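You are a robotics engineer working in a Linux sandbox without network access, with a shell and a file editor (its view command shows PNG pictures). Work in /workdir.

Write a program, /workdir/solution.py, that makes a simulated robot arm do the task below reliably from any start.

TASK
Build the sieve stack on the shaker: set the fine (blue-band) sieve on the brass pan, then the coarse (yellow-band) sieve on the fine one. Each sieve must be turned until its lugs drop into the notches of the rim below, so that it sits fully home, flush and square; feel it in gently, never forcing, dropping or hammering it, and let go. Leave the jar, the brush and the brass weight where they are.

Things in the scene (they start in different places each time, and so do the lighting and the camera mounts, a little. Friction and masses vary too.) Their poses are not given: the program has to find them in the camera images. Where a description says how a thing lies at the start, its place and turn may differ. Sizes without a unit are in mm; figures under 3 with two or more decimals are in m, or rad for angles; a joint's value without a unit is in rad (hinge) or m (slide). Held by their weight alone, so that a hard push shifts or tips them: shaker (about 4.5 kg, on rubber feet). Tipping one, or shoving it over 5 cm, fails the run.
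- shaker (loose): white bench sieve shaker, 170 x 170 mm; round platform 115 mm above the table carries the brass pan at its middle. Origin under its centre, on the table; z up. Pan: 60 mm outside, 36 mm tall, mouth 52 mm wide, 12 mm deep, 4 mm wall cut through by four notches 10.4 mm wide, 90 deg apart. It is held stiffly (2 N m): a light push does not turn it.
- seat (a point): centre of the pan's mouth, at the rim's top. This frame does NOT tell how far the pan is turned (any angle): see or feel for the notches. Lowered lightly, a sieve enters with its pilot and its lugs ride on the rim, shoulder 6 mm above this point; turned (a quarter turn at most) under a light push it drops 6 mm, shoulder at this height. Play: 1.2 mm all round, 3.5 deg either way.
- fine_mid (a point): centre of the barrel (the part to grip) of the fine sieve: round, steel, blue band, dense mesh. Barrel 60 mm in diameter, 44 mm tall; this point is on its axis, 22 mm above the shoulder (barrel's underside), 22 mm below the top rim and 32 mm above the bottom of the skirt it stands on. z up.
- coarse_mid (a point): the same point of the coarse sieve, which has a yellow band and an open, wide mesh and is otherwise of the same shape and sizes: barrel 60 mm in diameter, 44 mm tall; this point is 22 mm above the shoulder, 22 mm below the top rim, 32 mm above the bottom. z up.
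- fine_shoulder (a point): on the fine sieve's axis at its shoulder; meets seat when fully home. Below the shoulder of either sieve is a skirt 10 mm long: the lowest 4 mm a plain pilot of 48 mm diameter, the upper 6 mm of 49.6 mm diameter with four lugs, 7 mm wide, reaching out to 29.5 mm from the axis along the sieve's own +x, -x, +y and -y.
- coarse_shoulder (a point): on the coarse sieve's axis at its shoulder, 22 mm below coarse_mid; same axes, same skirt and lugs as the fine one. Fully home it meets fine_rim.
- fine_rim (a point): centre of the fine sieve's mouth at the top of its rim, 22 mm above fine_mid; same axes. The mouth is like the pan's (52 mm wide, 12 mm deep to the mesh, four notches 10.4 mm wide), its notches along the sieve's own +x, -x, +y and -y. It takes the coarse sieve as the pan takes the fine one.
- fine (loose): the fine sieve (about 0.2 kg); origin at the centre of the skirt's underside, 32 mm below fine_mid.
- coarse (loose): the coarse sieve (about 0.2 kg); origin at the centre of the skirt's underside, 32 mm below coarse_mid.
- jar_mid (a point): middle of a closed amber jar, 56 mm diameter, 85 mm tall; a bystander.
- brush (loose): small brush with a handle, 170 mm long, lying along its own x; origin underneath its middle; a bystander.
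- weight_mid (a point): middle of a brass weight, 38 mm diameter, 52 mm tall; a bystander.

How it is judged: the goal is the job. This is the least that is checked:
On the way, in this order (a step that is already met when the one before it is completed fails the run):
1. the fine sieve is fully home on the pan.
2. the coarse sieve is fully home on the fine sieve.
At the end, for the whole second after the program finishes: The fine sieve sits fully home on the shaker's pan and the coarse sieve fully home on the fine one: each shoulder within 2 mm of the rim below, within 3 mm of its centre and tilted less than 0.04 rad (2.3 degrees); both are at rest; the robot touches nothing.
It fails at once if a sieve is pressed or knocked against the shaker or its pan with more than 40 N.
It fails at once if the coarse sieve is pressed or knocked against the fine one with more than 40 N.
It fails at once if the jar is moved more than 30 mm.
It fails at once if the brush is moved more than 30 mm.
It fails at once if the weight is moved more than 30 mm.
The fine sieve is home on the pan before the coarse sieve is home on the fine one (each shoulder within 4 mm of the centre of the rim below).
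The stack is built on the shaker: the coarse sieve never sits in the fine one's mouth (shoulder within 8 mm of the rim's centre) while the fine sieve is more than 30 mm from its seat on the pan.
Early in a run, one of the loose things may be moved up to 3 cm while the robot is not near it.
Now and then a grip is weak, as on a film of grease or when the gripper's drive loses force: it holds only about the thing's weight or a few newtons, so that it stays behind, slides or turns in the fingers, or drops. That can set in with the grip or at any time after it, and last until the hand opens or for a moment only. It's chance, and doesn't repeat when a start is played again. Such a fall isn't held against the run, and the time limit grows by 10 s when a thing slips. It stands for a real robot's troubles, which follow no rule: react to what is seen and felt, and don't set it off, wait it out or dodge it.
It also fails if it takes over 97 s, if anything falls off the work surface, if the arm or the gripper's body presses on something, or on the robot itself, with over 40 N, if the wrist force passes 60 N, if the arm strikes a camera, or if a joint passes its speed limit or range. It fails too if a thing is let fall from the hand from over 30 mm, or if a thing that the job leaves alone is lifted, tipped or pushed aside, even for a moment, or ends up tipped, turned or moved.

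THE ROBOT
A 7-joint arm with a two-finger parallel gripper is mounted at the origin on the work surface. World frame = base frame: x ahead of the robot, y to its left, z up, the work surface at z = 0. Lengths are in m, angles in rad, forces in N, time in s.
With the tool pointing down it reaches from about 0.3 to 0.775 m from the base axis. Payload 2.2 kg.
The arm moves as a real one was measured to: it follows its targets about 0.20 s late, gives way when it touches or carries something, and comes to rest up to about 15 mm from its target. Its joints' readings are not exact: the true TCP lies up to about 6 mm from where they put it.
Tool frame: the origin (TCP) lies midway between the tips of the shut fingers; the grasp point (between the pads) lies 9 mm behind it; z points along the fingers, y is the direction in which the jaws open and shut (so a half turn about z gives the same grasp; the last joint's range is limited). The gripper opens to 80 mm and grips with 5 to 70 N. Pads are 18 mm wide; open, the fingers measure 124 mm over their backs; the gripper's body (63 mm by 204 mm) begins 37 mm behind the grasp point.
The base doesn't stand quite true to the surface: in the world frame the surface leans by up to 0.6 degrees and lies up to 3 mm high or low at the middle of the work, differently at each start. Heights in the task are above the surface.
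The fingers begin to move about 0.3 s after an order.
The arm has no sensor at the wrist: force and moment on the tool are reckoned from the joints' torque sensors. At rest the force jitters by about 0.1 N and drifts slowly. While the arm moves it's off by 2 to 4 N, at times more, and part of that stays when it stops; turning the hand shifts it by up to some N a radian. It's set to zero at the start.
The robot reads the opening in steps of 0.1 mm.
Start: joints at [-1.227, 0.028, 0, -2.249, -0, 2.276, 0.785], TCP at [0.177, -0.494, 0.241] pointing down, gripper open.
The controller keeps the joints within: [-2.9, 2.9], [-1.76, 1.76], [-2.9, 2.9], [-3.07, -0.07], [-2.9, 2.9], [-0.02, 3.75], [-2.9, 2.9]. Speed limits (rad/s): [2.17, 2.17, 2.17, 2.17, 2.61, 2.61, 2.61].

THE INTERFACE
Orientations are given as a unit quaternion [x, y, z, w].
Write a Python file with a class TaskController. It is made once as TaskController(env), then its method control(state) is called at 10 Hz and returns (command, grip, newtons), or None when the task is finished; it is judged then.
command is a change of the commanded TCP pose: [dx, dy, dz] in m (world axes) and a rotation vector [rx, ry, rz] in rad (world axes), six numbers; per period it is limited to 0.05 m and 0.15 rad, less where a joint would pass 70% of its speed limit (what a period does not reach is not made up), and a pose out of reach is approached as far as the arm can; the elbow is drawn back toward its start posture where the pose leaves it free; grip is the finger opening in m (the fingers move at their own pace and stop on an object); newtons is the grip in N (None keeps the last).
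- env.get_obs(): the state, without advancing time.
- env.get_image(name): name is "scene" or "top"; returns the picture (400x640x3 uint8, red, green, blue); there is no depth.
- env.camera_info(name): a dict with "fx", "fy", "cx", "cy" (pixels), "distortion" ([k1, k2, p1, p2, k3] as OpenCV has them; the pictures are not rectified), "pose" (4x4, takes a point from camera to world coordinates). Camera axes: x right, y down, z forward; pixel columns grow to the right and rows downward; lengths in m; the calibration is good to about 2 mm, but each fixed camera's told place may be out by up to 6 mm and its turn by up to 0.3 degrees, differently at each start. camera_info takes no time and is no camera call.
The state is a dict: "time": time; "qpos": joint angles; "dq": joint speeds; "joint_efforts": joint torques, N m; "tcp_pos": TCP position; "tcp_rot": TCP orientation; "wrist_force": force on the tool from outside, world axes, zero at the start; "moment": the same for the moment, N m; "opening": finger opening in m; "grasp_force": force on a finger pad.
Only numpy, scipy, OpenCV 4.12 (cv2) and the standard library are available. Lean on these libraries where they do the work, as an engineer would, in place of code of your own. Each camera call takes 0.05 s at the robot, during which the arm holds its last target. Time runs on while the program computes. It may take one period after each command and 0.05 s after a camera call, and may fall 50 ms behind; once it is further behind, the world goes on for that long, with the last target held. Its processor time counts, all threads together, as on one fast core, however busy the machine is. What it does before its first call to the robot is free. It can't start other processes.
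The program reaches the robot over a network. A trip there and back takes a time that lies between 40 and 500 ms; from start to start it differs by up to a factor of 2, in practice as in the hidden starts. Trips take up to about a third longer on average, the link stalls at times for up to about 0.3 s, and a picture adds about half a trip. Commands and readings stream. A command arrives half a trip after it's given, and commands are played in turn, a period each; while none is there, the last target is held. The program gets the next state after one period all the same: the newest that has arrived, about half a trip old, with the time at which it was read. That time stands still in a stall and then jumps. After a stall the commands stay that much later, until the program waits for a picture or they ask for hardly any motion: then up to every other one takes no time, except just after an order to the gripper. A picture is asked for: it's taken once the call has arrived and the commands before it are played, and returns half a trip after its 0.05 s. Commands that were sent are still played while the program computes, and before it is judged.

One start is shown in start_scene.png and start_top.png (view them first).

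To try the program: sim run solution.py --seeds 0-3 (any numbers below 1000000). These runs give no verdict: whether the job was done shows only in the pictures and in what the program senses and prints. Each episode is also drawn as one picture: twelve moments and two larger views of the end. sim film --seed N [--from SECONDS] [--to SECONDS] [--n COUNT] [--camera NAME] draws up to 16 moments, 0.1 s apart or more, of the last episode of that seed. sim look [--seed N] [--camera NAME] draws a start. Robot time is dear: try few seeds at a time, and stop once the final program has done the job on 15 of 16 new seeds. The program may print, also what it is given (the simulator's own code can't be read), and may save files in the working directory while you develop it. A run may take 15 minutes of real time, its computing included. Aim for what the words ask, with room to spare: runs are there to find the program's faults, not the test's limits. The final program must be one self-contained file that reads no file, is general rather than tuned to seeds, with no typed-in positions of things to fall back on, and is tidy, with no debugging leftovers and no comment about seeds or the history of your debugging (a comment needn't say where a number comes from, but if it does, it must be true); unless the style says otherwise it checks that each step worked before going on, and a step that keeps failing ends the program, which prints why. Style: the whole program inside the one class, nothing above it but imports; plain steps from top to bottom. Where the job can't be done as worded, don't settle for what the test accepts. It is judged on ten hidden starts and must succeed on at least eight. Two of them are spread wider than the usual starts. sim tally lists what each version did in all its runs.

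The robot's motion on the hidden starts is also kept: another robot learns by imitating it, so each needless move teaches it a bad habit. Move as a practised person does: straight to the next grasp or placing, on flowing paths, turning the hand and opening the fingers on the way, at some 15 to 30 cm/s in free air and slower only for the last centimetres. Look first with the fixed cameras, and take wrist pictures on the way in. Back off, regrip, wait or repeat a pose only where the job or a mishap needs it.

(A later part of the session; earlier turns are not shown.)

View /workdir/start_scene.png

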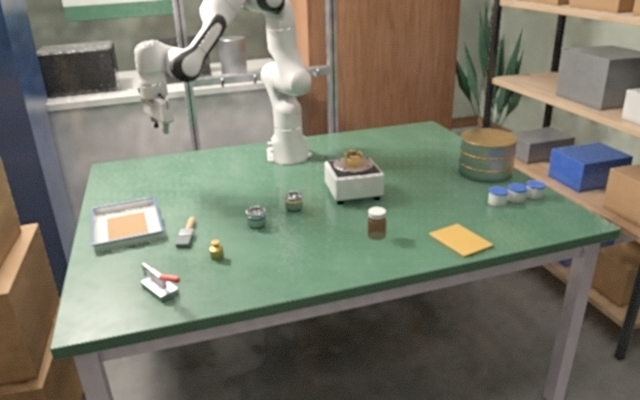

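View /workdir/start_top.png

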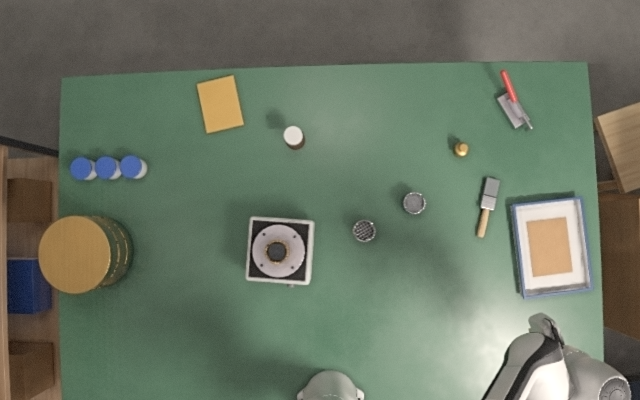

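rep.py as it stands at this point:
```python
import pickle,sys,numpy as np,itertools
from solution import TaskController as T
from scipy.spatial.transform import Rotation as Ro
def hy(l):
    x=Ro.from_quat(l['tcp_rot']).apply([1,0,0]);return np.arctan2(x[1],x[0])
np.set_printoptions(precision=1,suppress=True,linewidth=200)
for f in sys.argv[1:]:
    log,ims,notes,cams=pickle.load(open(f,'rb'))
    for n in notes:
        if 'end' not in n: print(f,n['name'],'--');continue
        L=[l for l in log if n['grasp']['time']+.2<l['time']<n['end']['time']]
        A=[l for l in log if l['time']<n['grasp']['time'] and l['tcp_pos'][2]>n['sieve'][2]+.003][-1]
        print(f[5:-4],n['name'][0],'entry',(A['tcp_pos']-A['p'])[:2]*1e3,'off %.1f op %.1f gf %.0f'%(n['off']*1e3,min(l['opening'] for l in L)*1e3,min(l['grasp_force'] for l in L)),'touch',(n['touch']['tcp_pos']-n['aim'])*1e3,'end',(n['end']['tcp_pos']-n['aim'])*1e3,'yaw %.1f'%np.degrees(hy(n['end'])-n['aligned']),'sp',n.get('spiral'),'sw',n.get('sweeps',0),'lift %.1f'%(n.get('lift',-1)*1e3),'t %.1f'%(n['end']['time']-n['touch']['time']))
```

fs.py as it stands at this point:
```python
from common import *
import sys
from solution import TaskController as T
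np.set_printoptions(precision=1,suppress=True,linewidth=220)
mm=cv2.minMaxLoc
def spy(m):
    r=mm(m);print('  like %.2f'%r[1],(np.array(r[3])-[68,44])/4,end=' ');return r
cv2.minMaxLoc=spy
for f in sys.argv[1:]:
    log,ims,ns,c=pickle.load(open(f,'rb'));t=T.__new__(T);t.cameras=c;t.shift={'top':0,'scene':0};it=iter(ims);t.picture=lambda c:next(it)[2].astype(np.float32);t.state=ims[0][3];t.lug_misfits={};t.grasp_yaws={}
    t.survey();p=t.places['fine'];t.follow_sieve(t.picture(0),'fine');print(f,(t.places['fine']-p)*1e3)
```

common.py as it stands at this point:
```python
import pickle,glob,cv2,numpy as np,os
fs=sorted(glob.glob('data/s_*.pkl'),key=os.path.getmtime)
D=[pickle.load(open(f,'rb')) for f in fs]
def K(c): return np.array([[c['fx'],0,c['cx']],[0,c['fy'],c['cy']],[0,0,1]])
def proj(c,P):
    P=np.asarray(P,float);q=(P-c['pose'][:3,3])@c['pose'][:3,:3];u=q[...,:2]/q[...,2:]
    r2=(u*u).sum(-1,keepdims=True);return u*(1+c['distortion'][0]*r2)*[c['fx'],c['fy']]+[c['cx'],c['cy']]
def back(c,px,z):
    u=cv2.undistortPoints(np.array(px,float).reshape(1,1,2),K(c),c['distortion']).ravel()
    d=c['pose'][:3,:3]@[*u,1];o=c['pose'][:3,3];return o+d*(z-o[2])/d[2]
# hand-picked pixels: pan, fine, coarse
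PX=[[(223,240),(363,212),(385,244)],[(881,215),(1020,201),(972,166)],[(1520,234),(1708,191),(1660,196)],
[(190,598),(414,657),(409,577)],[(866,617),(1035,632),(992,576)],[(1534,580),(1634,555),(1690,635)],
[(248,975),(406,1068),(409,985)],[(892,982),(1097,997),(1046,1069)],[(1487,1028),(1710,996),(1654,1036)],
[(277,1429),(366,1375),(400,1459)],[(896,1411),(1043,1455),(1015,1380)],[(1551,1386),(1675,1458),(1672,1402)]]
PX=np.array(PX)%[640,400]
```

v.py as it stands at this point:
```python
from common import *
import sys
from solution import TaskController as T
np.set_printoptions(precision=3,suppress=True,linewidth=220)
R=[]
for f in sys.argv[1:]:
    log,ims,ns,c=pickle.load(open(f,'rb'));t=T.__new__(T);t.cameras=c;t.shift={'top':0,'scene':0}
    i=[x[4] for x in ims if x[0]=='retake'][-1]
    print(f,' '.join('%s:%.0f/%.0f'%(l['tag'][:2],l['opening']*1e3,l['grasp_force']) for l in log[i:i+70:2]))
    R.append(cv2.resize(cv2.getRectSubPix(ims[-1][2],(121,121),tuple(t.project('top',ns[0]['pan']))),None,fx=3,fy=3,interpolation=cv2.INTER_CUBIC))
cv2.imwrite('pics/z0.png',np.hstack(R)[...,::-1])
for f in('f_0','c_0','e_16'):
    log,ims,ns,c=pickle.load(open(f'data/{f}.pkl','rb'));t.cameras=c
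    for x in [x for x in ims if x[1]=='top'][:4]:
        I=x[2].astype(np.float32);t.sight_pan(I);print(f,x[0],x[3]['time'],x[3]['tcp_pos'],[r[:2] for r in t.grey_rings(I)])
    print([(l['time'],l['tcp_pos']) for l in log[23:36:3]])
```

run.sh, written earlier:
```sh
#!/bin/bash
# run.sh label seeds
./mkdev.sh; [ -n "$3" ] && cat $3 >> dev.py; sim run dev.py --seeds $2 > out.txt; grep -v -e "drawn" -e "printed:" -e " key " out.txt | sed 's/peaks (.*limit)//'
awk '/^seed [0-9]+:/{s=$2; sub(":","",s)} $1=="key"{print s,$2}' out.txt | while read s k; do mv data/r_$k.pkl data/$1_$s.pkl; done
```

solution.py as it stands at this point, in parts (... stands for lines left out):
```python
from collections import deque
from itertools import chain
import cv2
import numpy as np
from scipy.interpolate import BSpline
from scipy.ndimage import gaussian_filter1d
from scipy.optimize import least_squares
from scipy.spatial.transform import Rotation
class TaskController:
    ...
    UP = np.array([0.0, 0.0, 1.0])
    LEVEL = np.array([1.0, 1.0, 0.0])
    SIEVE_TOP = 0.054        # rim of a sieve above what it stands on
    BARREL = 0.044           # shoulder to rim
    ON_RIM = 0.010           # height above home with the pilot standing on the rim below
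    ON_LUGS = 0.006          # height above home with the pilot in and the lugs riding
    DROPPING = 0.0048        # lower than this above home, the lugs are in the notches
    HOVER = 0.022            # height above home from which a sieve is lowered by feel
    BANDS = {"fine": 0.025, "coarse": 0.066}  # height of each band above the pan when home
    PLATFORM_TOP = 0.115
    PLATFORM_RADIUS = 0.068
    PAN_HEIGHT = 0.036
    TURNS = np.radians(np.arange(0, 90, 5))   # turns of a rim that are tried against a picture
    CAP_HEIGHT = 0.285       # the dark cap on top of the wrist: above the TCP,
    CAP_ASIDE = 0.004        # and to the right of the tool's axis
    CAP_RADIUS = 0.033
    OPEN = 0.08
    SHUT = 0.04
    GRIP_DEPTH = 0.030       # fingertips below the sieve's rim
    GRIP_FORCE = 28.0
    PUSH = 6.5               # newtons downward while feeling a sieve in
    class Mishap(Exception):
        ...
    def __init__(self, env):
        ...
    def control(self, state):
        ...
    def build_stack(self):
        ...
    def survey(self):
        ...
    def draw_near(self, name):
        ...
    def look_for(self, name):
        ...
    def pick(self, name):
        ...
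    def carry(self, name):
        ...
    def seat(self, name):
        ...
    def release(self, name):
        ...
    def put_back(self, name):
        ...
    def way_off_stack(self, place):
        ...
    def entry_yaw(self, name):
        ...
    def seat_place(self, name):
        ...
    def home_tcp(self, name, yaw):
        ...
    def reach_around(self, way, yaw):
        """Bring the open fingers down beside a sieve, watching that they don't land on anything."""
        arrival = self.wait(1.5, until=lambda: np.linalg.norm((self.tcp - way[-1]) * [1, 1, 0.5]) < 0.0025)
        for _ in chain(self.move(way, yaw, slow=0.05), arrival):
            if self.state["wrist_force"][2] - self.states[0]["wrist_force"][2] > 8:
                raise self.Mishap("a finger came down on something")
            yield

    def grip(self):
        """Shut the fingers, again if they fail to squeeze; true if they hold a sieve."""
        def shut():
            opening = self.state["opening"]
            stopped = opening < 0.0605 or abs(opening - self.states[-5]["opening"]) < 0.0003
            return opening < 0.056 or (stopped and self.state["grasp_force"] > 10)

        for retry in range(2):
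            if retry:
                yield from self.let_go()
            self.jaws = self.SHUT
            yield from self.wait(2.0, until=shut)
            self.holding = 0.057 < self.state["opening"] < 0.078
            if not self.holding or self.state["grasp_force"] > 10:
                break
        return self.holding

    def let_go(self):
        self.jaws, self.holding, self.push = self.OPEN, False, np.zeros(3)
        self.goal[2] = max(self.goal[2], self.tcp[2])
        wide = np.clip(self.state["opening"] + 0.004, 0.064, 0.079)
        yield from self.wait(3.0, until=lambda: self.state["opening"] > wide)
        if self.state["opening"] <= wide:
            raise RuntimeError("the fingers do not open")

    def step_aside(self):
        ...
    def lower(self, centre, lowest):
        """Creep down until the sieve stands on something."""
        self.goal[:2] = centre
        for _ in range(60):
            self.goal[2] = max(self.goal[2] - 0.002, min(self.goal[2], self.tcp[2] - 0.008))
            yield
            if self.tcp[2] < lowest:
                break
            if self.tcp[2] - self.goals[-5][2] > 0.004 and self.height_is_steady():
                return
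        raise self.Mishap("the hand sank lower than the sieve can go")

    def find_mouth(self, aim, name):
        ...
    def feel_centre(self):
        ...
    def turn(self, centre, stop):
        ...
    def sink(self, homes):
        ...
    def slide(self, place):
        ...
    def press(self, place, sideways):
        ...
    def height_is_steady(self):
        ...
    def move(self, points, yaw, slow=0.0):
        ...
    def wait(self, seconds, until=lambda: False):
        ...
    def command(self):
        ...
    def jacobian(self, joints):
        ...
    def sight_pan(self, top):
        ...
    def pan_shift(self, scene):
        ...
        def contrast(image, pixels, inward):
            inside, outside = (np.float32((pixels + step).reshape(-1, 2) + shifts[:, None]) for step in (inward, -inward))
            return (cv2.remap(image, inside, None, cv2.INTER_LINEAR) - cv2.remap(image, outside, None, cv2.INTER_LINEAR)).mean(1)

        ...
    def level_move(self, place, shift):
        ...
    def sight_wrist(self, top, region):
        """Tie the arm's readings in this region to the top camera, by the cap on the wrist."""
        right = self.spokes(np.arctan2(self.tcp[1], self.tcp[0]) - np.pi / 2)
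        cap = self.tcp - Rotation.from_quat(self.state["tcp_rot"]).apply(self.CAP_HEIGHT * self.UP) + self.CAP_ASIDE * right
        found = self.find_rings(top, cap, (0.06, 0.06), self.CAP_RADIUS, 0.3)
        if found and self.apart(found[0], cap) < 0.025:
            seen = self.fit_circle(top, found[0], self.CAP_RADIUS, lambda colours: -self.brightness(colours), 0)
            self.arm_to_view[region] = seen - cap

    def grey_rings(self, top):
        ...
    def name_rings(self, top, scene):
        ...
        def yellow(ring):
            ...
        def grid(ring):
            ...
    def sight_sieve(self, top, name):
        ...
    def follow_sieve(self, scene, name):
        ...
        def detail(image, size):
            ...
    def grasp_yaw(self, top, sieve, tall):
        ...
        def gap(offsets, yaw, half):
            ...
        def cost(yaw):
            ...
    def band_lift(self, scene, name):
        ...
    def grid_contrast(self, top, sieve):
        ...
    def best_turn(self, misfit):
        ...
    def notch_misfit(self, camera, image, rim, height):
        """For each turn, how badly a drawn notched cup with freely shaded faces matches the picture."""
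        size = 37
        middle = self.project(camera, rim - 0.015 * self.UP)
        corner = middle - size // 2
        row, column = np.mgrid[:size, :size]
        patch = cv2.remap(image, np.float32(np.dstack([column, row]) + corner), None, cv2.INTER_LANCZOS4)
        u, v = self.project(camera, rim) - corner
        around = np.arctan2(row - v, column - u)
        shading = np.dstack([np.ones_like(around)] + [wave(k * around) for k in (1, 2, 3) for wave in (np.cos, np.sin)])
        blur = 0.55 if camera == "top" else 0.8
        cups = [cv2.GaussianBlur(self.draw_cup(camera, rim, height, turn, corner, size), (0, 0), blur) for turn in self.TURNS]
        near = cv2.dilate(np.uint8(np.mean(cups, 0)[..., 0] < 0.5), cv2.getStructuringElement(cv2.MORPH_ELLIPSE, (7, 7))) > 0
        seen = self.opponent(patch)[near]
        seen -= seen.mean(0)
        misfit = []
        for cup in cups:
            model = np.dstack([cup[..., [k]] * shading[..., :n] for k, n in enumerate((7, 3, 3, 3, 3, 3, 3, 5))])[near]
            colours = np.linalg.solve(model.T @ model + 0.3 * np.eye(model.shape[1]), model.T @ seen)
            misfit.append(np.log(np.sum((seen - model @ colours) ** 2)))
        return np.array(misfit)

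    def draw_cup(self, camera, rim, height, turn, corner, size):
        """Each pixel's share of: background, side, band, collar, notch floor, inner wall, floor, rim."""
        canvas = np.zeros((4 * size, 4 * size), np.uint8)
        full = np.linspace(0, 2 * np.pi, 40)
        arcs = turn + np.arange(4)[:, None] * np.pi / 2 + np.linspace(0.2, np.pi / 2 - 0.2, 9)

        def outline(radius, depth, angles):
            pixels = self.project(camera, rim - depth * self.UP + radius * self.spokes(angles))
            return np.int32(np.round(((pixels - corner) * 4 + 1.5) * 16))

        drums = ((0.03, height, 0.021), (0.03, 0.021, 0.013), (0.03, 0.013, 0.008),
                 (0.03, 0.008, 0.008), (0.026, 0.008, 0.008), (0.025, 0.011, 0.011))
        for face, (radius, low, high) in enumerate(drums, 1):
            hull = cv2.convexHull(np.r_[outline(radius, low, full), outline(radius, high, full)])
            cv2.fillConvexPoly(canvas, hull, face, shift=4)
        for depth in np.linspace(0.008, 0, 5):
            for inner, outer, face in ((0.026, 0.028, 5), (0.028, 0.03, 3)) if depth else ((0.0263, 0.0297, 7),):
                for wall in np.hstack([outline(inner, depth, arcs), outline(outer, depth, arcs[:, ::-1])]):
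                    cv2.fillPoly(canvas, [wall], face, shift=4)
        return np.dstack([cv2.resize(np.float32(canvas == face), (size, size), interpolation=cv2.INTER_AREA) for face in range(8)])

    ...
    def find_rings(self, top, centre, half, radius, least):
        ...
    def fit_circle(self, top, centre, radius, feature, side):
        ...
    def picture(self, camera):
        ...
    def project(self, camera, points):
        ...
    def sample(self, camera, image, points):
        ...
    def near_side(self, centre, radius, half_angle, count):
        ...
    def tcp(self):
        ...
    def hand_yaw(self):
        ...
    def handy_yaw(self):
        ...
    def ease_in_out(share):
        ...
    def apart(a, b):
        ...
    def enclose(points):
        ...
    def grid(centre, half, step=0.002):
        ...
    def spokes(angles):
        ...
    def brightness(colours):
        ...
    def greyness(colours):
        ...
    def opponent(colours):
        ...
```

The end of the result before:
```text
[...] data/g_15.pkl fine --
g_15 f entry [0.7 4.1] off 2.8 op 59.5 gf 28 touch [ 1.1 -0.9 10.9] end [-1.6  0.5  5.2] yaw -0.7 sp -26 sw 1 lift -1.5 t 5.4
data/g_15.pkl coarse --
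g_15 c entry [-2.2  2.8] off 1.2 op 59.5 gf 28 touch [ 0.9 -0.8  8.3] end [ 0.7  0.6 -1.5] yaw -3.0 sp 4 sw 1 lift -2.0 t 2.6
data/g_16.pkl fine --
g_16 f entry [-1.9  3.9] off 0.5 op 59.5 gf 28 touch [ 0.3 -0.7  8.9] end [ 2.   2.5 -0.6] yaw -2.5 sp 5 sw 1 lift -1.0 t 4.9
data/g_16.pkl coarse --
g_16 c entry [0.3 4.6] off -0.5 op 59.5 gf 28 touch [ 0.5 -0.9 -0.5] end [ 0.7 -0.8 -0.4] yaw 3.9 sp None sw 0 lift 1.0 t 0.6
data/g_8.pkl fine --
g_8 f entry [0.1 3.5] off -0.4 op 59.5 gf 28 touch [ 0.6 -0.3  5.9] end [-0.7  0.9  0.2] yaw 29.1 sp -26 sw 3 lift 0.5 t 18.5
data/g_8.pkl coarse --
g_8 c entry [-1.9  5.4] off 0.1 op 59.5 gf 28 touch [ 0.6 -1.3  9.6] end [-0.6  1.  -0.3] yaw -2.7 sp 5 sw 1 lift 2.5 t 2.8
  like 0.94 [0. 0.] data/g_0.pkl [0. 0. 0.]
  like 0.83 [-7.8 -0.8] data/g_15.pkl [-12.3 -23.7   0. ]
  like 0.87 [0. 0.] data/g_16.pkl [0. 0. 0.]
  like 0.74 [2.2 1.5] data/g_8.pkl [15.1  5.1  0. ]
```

```bash
cd /workdir; cat > inj2.py <<'E'
Logged=TaskController
class TaskController(Logged):
    done=()
    def carry(s,name):
        k=-9 if name in s.done else (7 if name=='fine' else 12)+int(s.pan[0]*1e4)%3
        s.done+=(name,)
        for i,_ in enumerate(super().carry(name)):
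            if i==k: s.jaws=.063;print('INJECTED drop',s.goal.round(2))
            if i==k+3: s.jaws=s.SHUT
            yield
E
./run.sh h 17-20 inj2.py; python3 rep.py data/h_*.pkl; python3 fs.py data/h_*.pkl
```

```text
seed 17: ran (18.0 s, 0.85 s of it while the program computed)
  : {'wrist_N': 3.14, 'joint_speed': 0.33}
    INJECTED drop [ 0.62 -0.14  0.17]
    Trouble with the fine sieve: it slipped out of the fingers
    Stopped: the top camera does not show both the wrist and the fine sieve upright on the table
seed 18: ran (17.17 s, 0.78 s of it while the program computed)
  : {'wrist_N': 3.1, 'joint_speed': 0.31}
    INJECTED drop [ 0.54 -0.14  0.18]
    Trouble with the fine sieve: it slipped out of the fingers
    Stopped: the top camera does not show both the wrist and the fine sieve upright on the table
seed 19: ran (53.03 s, 1.78 s of it while the program computed)
  : {'wrist_N': 7.87, 'joint_speed': 0.36}
    Trouble with the fine sieve: it slipped out of the fingers
    Trouble with the fine sieve: it slipped out of the fingers
    INJECTED drop [0.53 0.11 0.25]
    Trouble with the coarse sieve: it slipped out of the fingers
    Stopped: the top camera does not show both the wrist and the coarse sieve upright on the table
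seed 20: ran (38.65 s, 1.32 s of it while the program computed)
  : {'wrist_N': 3.23, 'joint_speed': 0.41}
    INJECTED drop [ 0.59 -0.18  0.16]
    Trouble with the fine sieve: it slipped out of the fingers
    Trouble with the fine sieve: the fingers did not close on its barrel
    Trouble with the fine sieve: the fingers did not close on its barrel
    Trouble with the fine sieve: the fingers did not close on its barrel
    Stopped: the fine sieve was not seated in four tries
4 run
data/h_17.pkl fine --
data/h_18.pkl fine --
data/h_19.pkl fine --
data/h_19.pkl fine --
h_19 f entry [-1.9  2.7] off 3.5 op 59.5 gf 28 touch [ 0.6 -0.8  9.7] end [-1.8 -0.9  3.9] yaw -3.5 sp -26 sw 1 lift 0.5 t 5.9
data/h_19.pkl coarse --
data/h_20.pkl fine --
  like 0.96 [0. 0.] data/h_17.pkl [0. 0. 0.]
  like 0.88 [-0.2  0. ] data/h_18.pkl [0. 0. 0.]
  like 0.86 [0.2 0. ] data/h_19.pkl [0. 0. 0.]
  like 0.89 [0. 0.] data/h_20.pkl [0. 0. 0.]
```

```bash
cd /workdir; cat > v.py <<'E'
from common import *
R=[]
for s in range(17,21):
    log,ims,ns,c=pickle.load(open(f'data/h_{s}.pkl','rb'))
    x=min([x for x in ims if x[0]=='look_for'][-4:],key=lambda x:x[3]['tcp_pos'][1])
    R.append(cv2.resize(x[2][100:300,190:490],None,fx=3,fy=3,interpolation=cv2.INTER_CUBIC))
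    if s==19:
        for n in ns[:2]: print(' '.join('%.0f:%.0f/%.0f'%(l['tcp_pos'][2]*1e3,l['opening']*1e3,l['grasp_force']) for l in log if -.3<l['time']-n['grasp']['time']<1.6))
cv2.imwrite('pics/z0.png',np.vstack([np.hstack(R[:2]),np.hstack(R[2:])])[...,::-1])
E
python3 v.py
```

View /workdir/pics/z0.png

```text
25:71/0 25:61/2 25:60/28 25:60/28 25:60/9 26:60/9 29:60/9 39:60/9 55:59/9 77:43/0 104:40/0 128:40/0 142:40/0 147:40/0 145:47/0 142:57/0 140:66/0
25:69/0 25:60/27 25:60/28 25:60/21 26:60/6 30:60/6 39:60/6 54:60/6 74:44/0 102:40/0 109:40/0 144:40/0 149:40/0 148:45/0 145:55/0 145:58/0 145:58/0 142:79/0
```

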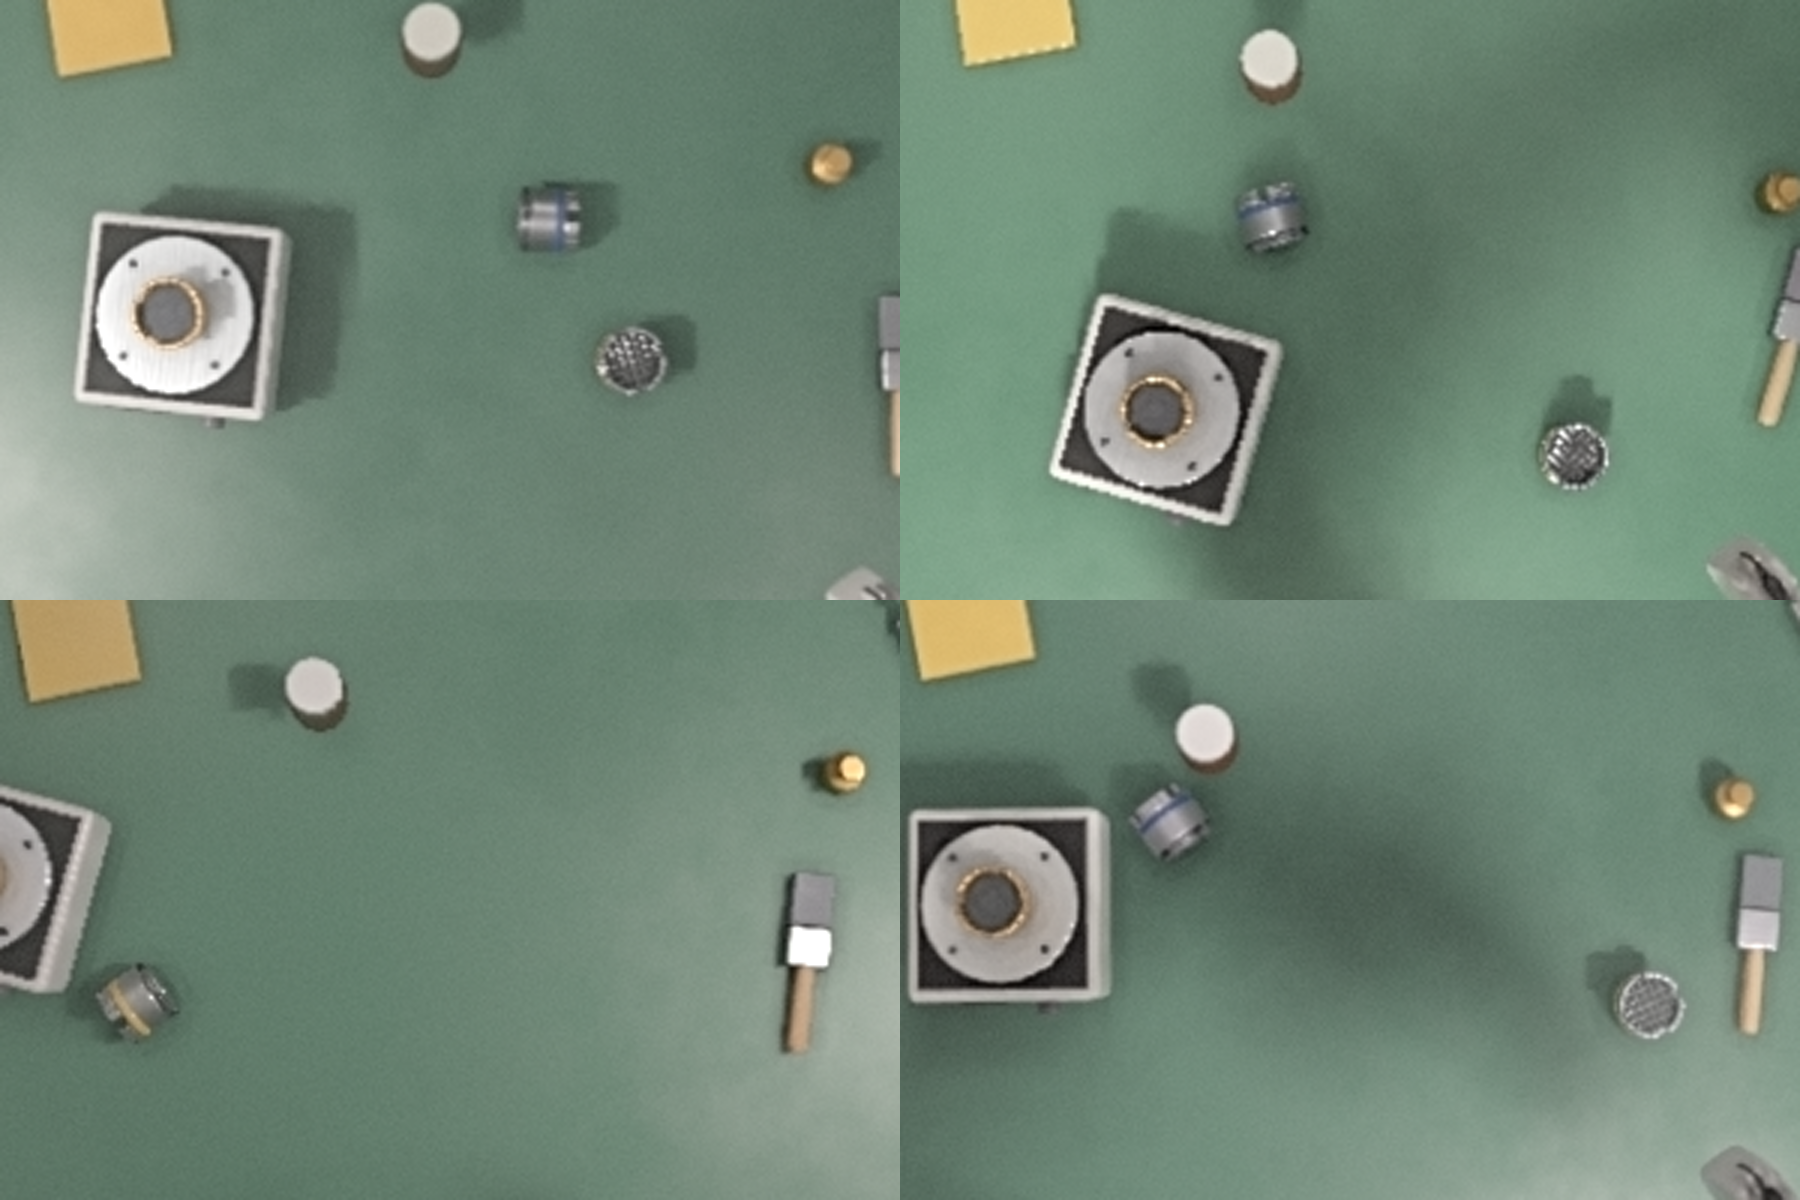

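```bash
cd /workdir; cat > wk.py <<'E'
import pickle,glob,sys,numpy as np
N=0
for f in sys.argv[1:]:
    log,ims,ns,c=pickle.load(open(f,'rb'));N+=len(ns)
    for n in ns:
        L=[l for l in log if l['time']>n['grasp']['time']];k=next((i for i,l in enumerate(L) if l['tag'] in('let_go','open')),len(L));L=L[:k]
        w=[l for l in L if l['grasp_force']<18 and .055<l['opening']<.0605]
        if w: print(f,n['name'],w[0]['tag'],'t+%.1f'%(w[0]['time']-n['grasp']['time']),len(w),round(w[-1]['grasp_force']),'end',L[-1]['tag'],round(L[-1]['tcp_pos'][2],3))
print(N,'grips')
E
python3 wk.py data/[a-h]_*.pkl; sed -n 75,200p solution.py
```

```text
data/c_1.pkl fine pick t+10.5 2 3 end  0.273
data/c_1.pkl coarse move t+6.6 1 3 end  0.273
data/e_8.pkl coarse carry t+0.2 4 6 end carry 0.059
data/e_8.pkl coarse carry t+0.2 2 14 end sink 0.213
data/g_0.pkl coarse carry t+0.3 4 15 end carry 0.073
data/h_17.pkl fine carry t+1.6 1 0 end carry 0.211
data/h_18.pkl fine carry t+1.6 1 0 end carry 0.219
data/h_19.pkl fine carry t+0.2 5 9 end carry 0.055
data/h_19.pkl fine carry t+0.3 4 6 end carry 0.054
data/h_19.pkl coarse carry t+2.2 1 0 end carry 0.272
data/h_20.pkl fine carry t+1.3 1 0 end carry 0.2
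84 grips
            return None
        return self.command(), self.jaws, self.GRIP_FORCE

    # ---- The job ----

    def build_stack(self):
        self.survey()
        for name in ("fine", "coarse"):
            on_stack = False
            for attempt in range(4):
                try:
                    if on_stack:
                        yield from self.put_back(name)
                    if name == "fine" and attempt == 0:
                        yield from self.draw_near(name)
                    else:
                        yield from self.look_for(name)
                    yield from self.pick(name)
                    yield from self.carry(name)
                    yield from self.seat(name)
                    yield from self.release(name)
                    break
                except self.Mishap as why:
                    print(f"Trouble with the {name} sieve: {why}")
                    yield from self.let_go()
                    on_stack = self.apart(self.tcp, self.pan) < 0.04
            else:
                raise RuntimeError(f"the {name} sieve was not seated in four tries")
        yield from self.move([self.goal + 0.08 * self.UP], self.yaw)
        print("Both sieves are home.")

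    def survey(self):
        """Find the pan, the sieves and their notches while the arm is out of the way."""
        top, scene = self.picture("top"), self.picture("scene")
        if not self.sight_pan(top):
            raise RuntimeError("the shaker is not in view")
        self.shift["scene"] = self.pan_shift(scene)
        self.places = self.name_rings(top, scene)
        self.seat_misfit = self.notch_misfit("top", top, self.pan, self.PAN_HEIGHT)
        self.seat_misfit += self.notch_misfit("scene", scene, self.pan, self.PAN_HEIGHT)
        self.first_scene = scene
        for name in ("fine", "coarse"):
            self.sight_sieve(top, name)
            self.lug_misfits[name] += self.notch_misfit("scene", scene, self.places[name], self.BARREL)

    def draw_near(self, name):
        """Go to just above the sieve and see whether it is still where it was at the start."""
        above = self.places[name] + 0.04 * self.UP
        yield from self.move([above + 0.05 * self.UP, above], self.grasp_yaws[name])
        yield
        scene, top = self.picture("scene"), self.picture("top")
        self.sight_wrist(top, "table")
        if not (self.follow_sieve(scene, name) and self.arm_to_view):
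            yield from self.look_for(name)

    def look_for(self, name):
        """Find the sieve on the table with the top camera, moving the arm if it is in the way."""
        for retry in range(4):
            if retry:
                yield from self.step_aside()
            top = self.picture("top")
            if self.apart(self.tcp, self.pan) > 0.2:
                self.sight_pan(top)
                self.sight_wrist(top, "table")
            if self.sight_sieve(top, name) and self.arm_to_view:
                return
        raise RuntimeError(f"the top camera does not show both the wrist and the {name} sieve upright on the table")

    def pick(self, name):
        """Grip the sieve by its barrel and work out how it sits in the hand."""
        sieve = self.places[name]
        grasp = sieve - self.arm_to_view["table"] - self.GRIP_DEPTH * self.UP
        way = [grasp + 0.09 * self.UP, grasp + 0.04 * self.UP, grasp]
        if self.apart(self.goal, grasp) < 0.06:
            way[0][2] = self.goal[2] - 0.005
        elif self.apart(self.goal, self.pan) < 0.1:
            way = self.way_off_stack(grasp) + way
        yield from self.reach_around(way, self.grasp_yaws[name])

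        self.jaws = self.SHUT
        yield from self.wait(0.2)
        top = self.picture("top")
        self.sight_pan(top)
        self.sight_wrist(top, "table")
        if not (yield from self.grip()) or self.state["opening"] > 0.062:
            raise self.Mishap("the fingers did not close on its barrel")
        self.lugs_in_hand = self.best_turn(self.lug_misfits[name]) - self.hand_yaw
        self.off_centre = (sieve - self.arm_to_view["table"] - self.tcp) @ self.spokes(self.hand_yaw)
        self.over_shoulder = self.tcp[2] - sieve[2] + self.BARREL

    def carry(self, name):
        """Bring the sieve over its seat, turning it on the way."""
        yaw = self.entry_yaw(name)
        hover = self.home_tcp(name, yaw) + self.HOVER * self.UP
        back = self.goal - hover
        crest = hover + 0.02 * self.UP + back * self.LEVEL * min(0.3 + 0.14 / np.linalg.norm(back[:2]), 1)
        way = [self.goal + 0.04 * self.UP, self.goal + 0.11 * self.UP, crest, hover + 0.035 * self.UP, hover]
        yield from self.move(way, yaw, slow=0.025)
        if name == "fine":
            yield
            self.pan = self.pan + self.level_move(self.pan, self.pan_shift(self.picture("scene")))
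            self.sight_wrist(self.picture("top"), "stack")

    def seat(self, name):
        """Set the sieve down, find the mouth, and turn it until it drops home."""
        home = self.home_tcp(name, self.yaw)
        centre, self.home = home[:2], home[2]
        yield from self.lower(centre, self.home - 0.007)
        landed = self.tcp[2]

        # The height tells whether it went straight home. It tells rim from lugs only for the
        # coarse sieve, whose seat has been felt before.
        centred = True
        if landed > self.home + (0.0028 if name == "fine" else self.ON_LUGS + 0.0022):
            centre, centred = yield from self.find_mouth(centre, name)
        elif landed > self.home + self.ON_LUGS - 0.0025:
            self.home = landed - self.ON_LUGS

        for stop in self.aligned + np.array([-0.22, 0.35, 0.9, 1.45]):
            if self.tcp[2] < self.home + self.DROPPING:
                break
            if not centred:
                centre = yield from self.feel_centre()
            if (yield from self.turn(centre, stop)):
                break
            centred = False
```

```bash
cd /workdir; cp solution.py v7.py; cat > ed.py <<'E'
s=open('v7.py').read()
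def cut(a,b,new):
    global s
    i=s.index(a);j=s.index(b,i);s=s[:i]+new+s[j:]
def rep(a,b):
    global s
    assert a in s,a
    s=s.replace(a,b)
i=s.index("        if not (yield from self.grip()) or");j=s.index("    def carry");hold=s[i:j]
s=s[:i]+"        yield from self.take_hold(name)\n\n"+s[j:]
rep('''"""Grip the sieve by its barrel and work out how it sits in the hand."""
        sieve = self.places[name]
        grasp = sieve -''','''"""Reach for the sieve and grip it, looking at the pan again while the fingers close."""
        grasp = self.places[name] -''')
rep("    def grip(self)",'''    def take_hold(self, name):
        """Grip the sieve by its barrel and work out how it sits in the hand."""
        sieve = self.places[name]
'''+hold+"    def grip(self)")
rep('''        yield from self.move(way, yaw, slow=0.025)
        if name == "fine":''','''        for _ in range(3):
            if (yield from self.lift_along(way, yaw)):
                break
            print(f"The grip on the {name} sieve went weak: taking a fresh hold")
            yield from self.let_go()
            yield from self.take_hold(name)
        else:
            raise self.Mishap("the grip stays weak")
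        if name == "fine":''')
rep("    def let_go(self)",'''    def lift_along(self, way, yaw):
        """Carry the sieve off. If the squeeze fades as it leaves the table, set it back and return false."""
        start, start_yaw = self.goal.copy(), self.yaw
        for _ in self.move(way, yaw, slow=0.025):
            if self.state["grasp_force"] < 0.65 * self.GRIP_FORCE and self.goals[-1][2] < start[2] + 0.055:
                self.goal, self.yaw = start, start_yaw
                yield from self.wait(0.2)
                return False
            yield
        return True

    def let_go(self)''')
cut("            if self.tcp[2] - self.goals[-5][2] > 0.004","        raise self.Mishap",'''            pressing = self.tcp[2] - self.goals[-5][2] > 0.004 and self.height_is_steady()
            halted = halted + 1 if pressing else 0
            relief = self.state["wrist_force"][2] - min(state["wrist_force"][2] for state in self.states)
            if halted > (0 if relief > 1.5 else 4):
                return
''')
rep("        self.goal[:2] = centre\n","        self.goal[:2], halted = centre, 0\n")
rep('''            inside, outside = (np.float32((pixels + step).reshape(-1, 2) + shifts[:, None]) for step in (inward, -inward))
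            return (cv2.remap(image, inside, None, cv2.INTER_LINEAR) - cv2.remap(image, outside, None, cv2.INTER_LINEAR)).mean(1)
''','''            probes = (np.float32((pixels + step).reshape(-1, 2) + shifts[:, None]) for step in (inward, -inward))
            inside, outside = (cv2.remap(image, probe, None, cv2.INTER_LINEAR) for probe in probes)
            return (inside - outside).mean(1)
''')
rep('''        cap = self.tcp - Rotation.from_quat(self.state["tcp_rot"]).apply(self.CAP_HEIGHT * self.UP) + self.CAP_ASIDE * right
''','''        along = Rotation.from_quat(self.state["tcp_rot"]).apply(self.UP)
        cap = self.tcp - self.CAP_HEIGHT * along + self.CAP_ASIDE * right
''')
rep('''        cups = [cv2.GaussianBlur(self.draw_cup(camera, rim, height, turn, corner, size), (0, 0), blur) for turn in self.TURNS]
        near = cv2.dilate(np.uint8(np.mean(cups, 0)[..., 0] < 0.5), cv2.getStructuringElement(cv2.MORPH_ELLIPSE, (7, 7))) > 0
''','''        cups = [self.draw_cup(camera, rim, height, turn, corner, size) for turn in self.TURNS]
        cups = [cv2.GaussianBlur(cup, (0, 0), blur) for cup in cups]
        covered = np.uint8(np.mean(cups, 0)[..., 0] < 0.5)
        near = cv2.dilate(covered, cv2.getStructuringElement(cv2.MORPH_ELLIPSE, (7, 7))) > 0
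''')
rep('''        return np.dstack([cv2.resize(np.float32(canvas == face), (size, size), interpolation=cv2.INTER_AREA) for face in range(8)])
''','''        faces = (np.float32(canvas == face) for face in range(8))
        return np.dstack([cv2.resize(face, (size, size), interpolation=cv2.INTER_AREA) for face in faces])
''')
open('solution.py','w').write(s)
E
python3 ed.py; awk 'length>120{print FILENAME": "FNR}' solution.py
cat > inj3.py <<'E'
Logged=TaskController
class TaskController(Logged):
    weak=False
    def carry(s,name):
        s.weak=True;yield from super().carry(name)
    def let_go(s):
        s.weak=False;yield from super().let_go()
    def control(s,st):
        s.n=s.n+1 if s.weak else 0
        return super().control(dict(st,grasp_force=7.) if s.n>2 else st)
E
./run.sh i 17,20 inj3.py; python3 rep.py data/i_*.pkl; sed -n 1,60p solution.py; sed -n 205,335p solution.py
```

```text
solution.py: 701
solution.py: 727
solution.py: 779
seed 17: ran (35.48 s, 0.82 s of it while the program computed)
  : {'wrist_N': 6.29, 'joint_speed': 0.38}
    The grip on the fine sieve went weak: taking a fresh hold
    The grip on the coarse sieve went weak: taking a fresh hold
    Both sieves are home.
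seed 20: ran (32.26 s, 0.84 s of it while the program computed)
  : {'wrist_N': 6.6, 'joint_speed': 0.32}
    The grip on the fine sieve went weak: taking a fresh hold
    The grip on the coarse sieve went weak: taking a fresh hold
    Both sieves are home.
2 run
i_17 f entry [-3.6 -1.1] off -0.1 op 59.5 gf 0 touch [ 0.5 -0.1  8.8] end [-1.2  1.5  3.1] yaw -2.5 sp -26 sw 1 lift 0.5 t 5.7
i_17 c entry [-2.9 -0.3] off 0.2 op 59.5 gf 0 touch [-0.2  0.1 14.2] end [ 3.3 -3.   4.4] yaw 2.8 sp 19 sw 1 lift 1.0 t 3.2
i_20 f entry [-2.1 -0.3] off -0.2 op 59.3 gf 0 touch [ 1.1 -1.7  6.8] end [1.3 3.4 2.2] yaw 7.6 sp 6 sw 0 lift -1.0 t 1.9
i_20 c entry [-3.   0.4] off -0.9 op 59.5 gf 0 touch [ 1.2 -1.4  1. ] end [ 1.6 -1.1  0.5] yaw 4.3 sp None sw 0 lift 4.5 t 0.7
from collections import deque
from itertools import chain

import cv2
import numpy as np
from scipy.interpolate import BSpline
from scipy.ndimage import gaussian_filter1d
from scipy.optimize import least_squares
from scipy.spatial.transform import Rotation


class TaskController:
    """Stacks the fine and then the coarse sieve on the shaker's pan.

    The cameras give places to a few millimetres and notches to a few degrees; the rest is
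    felt. Every step is a generator that yields once per control period.
    """

    UP = np.array([0.0, 0.0, 1.0])
    LEVEL = np.array([1.0, 1.0, 0.0])

    SIEVE_TOP = 0.054        # rim of a sieve above what it stands on
    BARREL = 0.044           # shoulder to rim
    ON_RIM = 0.010           # height above home with the pilot standing on the rim below
    ON_LUGS = 0.006          # height above home with the pilot in and the lugs riding
    DROPPING = 0.0048        # lower than this above home, the lugs are in the notches
    HOVER = 0.022            # height above home from which a sieve is lowered by feel
    BANDS = {"fine": 0.025, "coarse": 0.066}  # height of each band above the pan when home
    PLATFORM_TOP = 0.115
    PLATFORM_RADIUS = 0.068
    PAN_HEIGHT = 0.036
    TURNS = np.radians(np.arange(0, 90, 5))   # turns of a rim that are tried against a picture
    CAP_HEIGHT = 0.285       # the dark cap on top of the wrist: above the TCP,
    CAP_ASIDE = 0.004        # and to the right of the tool's axis
    CAP_RADIUS = 0.033

    OPEN = 0.08
    SHUT = 0.04
    GRIP_DEPTH = 0.030       # fingertips below the sieve's rim
    GRIP_FORCE = 28.0
    PUSH = 6.5               # newtons downward while feeling a sieve in

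    class Mishap(Exception):
        """A step went wrong in a way that taking the sieve afresh may mend."""

    def __init__(self, env):
        self.env = env
        self.cameras = {name: env.camera_info(name) for name in ("top", "scene")}
        self.shift = {"top": np.zeros(2), "scene": np.zeros(2)}  # pixels; ties "scene" to "top"
        self.arm_to_view = {}  # per region: where the top camera sees the hand, less the arm's reading
        self.places, self.lug_misfits, self.grasp_yaws = {}, {}, {}

        self.state = env.get_obs()
        self.states = deque([self.state] * 10, maxlen=10)
        self.goal, self.yaw = self.tcp.copy(), self.hand_yaw
        self.goals = deque([self.tcp] * 9, maxlen=9)
        self.sent_pos = self.tcp + 0.001 * self.UP  # the arm hangs a little below its target
        self.sent_rot = Rotation.from_quat(self.state["tcp_rot"])
        self.friction, self.trim = np.zeros(7), np.zeros(6)
        self.jaws, self.holding, self.push = self.OPEN, False, np.zeros(3)
        possible = landed - np.array([self.ON_LUGS, self.ON_RIM])
        yield from self.sink([self.home, *possible[abs(possible - home[2]) < 0.003]])

    def release(self, name):
        """Let go, see that the sieve sits flush, and keep what it taught about the next seat."""
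        yaw = self.hand_yaw
        seat = self.tcp + self.off_centre * self.spokes(yaw) - self.over_shoulder * self.UP
        yield from self.let_go()
        if abs(self.band_lift(self.picture("scene"), name)) > 0.004:
            yield from self.move([self.goal + 0.07 * self.UP], self.yaw)  # the hand may hide the band
            yield from self.wait(0.2)
            if abs(self.band_lift(self.picture("scene"), name)) > 0.005:
                raise self.Mishap("it does not sit flush")
        if name == "fine":
            misfit = self.lug_misfits[name]
            turned = yaw + self.lugs_in_hand - self.best_turn(misfit)
            self.seat_misfit += np.interp(self.TURNS - turned, self.TURNS, misfit, period=np.pi / 2)
            self.felt_seat, self.places[name] = seat, self.pan

    def put_back(self, name):
        """Take a sieve that was left askew on the stack to the table, where it levels itself."""
        grasp = self.seat_place(name) + (self.ON_LUGS + self.BARREL - self.GRIP_DEPTH) * self.UP
        if self.tcp[2] > grasp[2] + 0.008:
            yield from self.reach_around([np.r_[grasp[:2], self.goal[2]], grasp], self.yaw)
        if (yield from self.grip()):
            spot = self.places[name] - self.arm_to_view["table"] - self.GRIP_DEPTH * self.UP
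            way = self.way_off_stack(spot) + [spot + 0.14 * self.UP, spot + 0.07 * self.UP, spot + self.HOVER * self.UP]
            yield from self.move(way, self.grasp_yaws[name], slow=0.025)
            yield from self.lower(spot[:2], spot[2] - 0.016)
        yield from self.let_go()

    # ---- Parts of the steps ----

    def way_off_stack(self, place):
        """Guide points that leave the stack upward and clear the shaker toward a place on the table."""
        onward = self.goal + 0.05 * self.UP + 0.6 * (place - self.goal) * self.LEVEL
        return [self.goal + 0.035 * self.UP, self.goal + 0.07 * self.UP, onward]

    def entry_yaw(self, name):
        """The hand's yaw that leaves the lugs just short of the notches."""
        aligned = self.best_turn(self.seat_misfit) - self.lugs_in_hand
        self.aligned = aligned + np.pi / 2 * np.round((self.handy_yaw - aligned) / (np.pi / 2))
        return self.aligned + (0.14 if name == "fine" else 0.08)

    def seat_place(self, name):
        """The centre of the rim that takes this sieve, in the arm's readings."""
        if name == "coarse":
            return self.felt_seat + self.BARREL * self.UP
        return self.pan - self.arm_to_view.get("stack", self.arm_to_view["table"])

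    def home_tcp(self, name, yaw):
        """Where the arm will read its TCP when the held sieve is home."""
        return self.seat_place(name) - self.off_centre * self.spokes(yaw) + self.over_shoulder * self.UP

    def reach_around(self, way, yaw):
        """Bring the open fingers down beside a sieve, watching that they don't land on anything."""
        arrival = self.wait(1.5, until=lambda: np.linalg.norm((self.tcp - way[-1]) * [1, 1, 0.5]) < 0.0025)
        for _ in chain(self.move(way, yaw, slow=0.05), arrival):
            if self.state["wrist_force"][2] - self.states[0]["wrist_force"][2] > 8:
                raise self.Mishap("a finger came down on something")
            yield

    def take_hold(self, name):
        """Grip the sieve by its barrel and work out how it sits in the hand."""
        sieve = self.places[name]
        if not (yield from self.grip()) or self.state["opening"] > 0.062:
            raise self.Mishap("the fingers did not close on its barrel")
        self.lugs_in_hand = self.best_turn(self.lug_misfits[name]) - self.hand_yaw
        self.off_centre = (sieve - self.arm_to_view["table"] - self.tcp) @ self.spokes(self.hand_yaw)
        self.over_shoulder = self.tcp[2] - sieve[2] + self.BARREL

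    def grip(self):
        """Shut the fingers, again if they fail to squeeze; true if they hold a sieve."""
        def shut():
            opening = self.state["opening"]
            stopped = opening < 0.0605 or abs(opening - self.states[-5]["opening"]) < 0.0003
            return opening < 0.056 or (stopped and self.state["grasp_force"] > 10)

        for retry in range(2):
            if retry:
                yield from self.let_go()
            self.jaws = self.SHUT
            yield from self.wait(2.0, until=shut)
            self.holding = 0.057 < self.state["opening"] < 0.078
            if not self.holding or self.state["grasp_force"] > 10:
                break
        return self.holding

    def lift_along(self, way, yaw):
        """Carry the sieve off. If the squeeze fades as it leaves the table, set it back and return false."""
        start, start_yaw = self.goal.copy(), self.yaw
        for _ in self.move(way, yaw, slow=0.025):
            if self.state["grasp_force"] < 0.65 * self.GRIP_FORCE and self.goals[-1][2] < start[2] + 0.055:
                self.goal, self.yaw = start, start_yaw
                yield from self.wait(0.2)
                return False
            yield
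        return True

    def let_go(self):
        self.jaws, self.holding, self.push = self.OPEN, False, np.zeros(3)
        self.goal[2] = max(self.goal[2], self.tcp[2])
        wide = np.clip(self.state["opening"] + 0.004, 0.064, 0.079)
        yield from self.wait(3.0, until=lambda: self.state["opening"] > wide)
        if self.state["opening"] <= wide:
            raise RuntimeError("the fingers do not open")

    def step_aside(self):
        """Lift the hand and swing it out of the cameras' way."""
        bearing = np.arctan2(self.goal[1], self.goal[0])
        bearing += -0.55 if bearing > -0.9 else 1.2
        above = np.r_[self.goal[:2], np.clip(self.goal[2] + 0.09, 0.17, 0.3)]
        aside = 0.45 * self.spokes(bearing) + max(above[2], 0.29 if bearing > -0.4 else 0.2) * self.UP
        yield from self.move([(self.goal + above) / 2, above, aside], bearing)
        yield from self.wait(0.3)

    # ---- Feeling the sieve in ----

    def lower(self, centre, lowest):
        """Creep down until the sieve stands on something."""
        self.goal[:2], halted = centre, 0
        for _ in range(60):
            self.goal[2] = max(self.goal[2] - 0.002, min(self.goal[2], self.tcp[2] - 0.008))
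            yield
            if self.tcp[2] < lowest:
                break
            pressing = self.tcp[2] - self.goals[-5][2] > 0.004 and self.height_is_steady()
            halted = halted + 1 if pressing else 0
            relief = self.state["wrist_force"][2] - min(state["wrist_force"][2] for state in self.states)
            if halted > (0 if relief > 1.5 else 4):
                return
```

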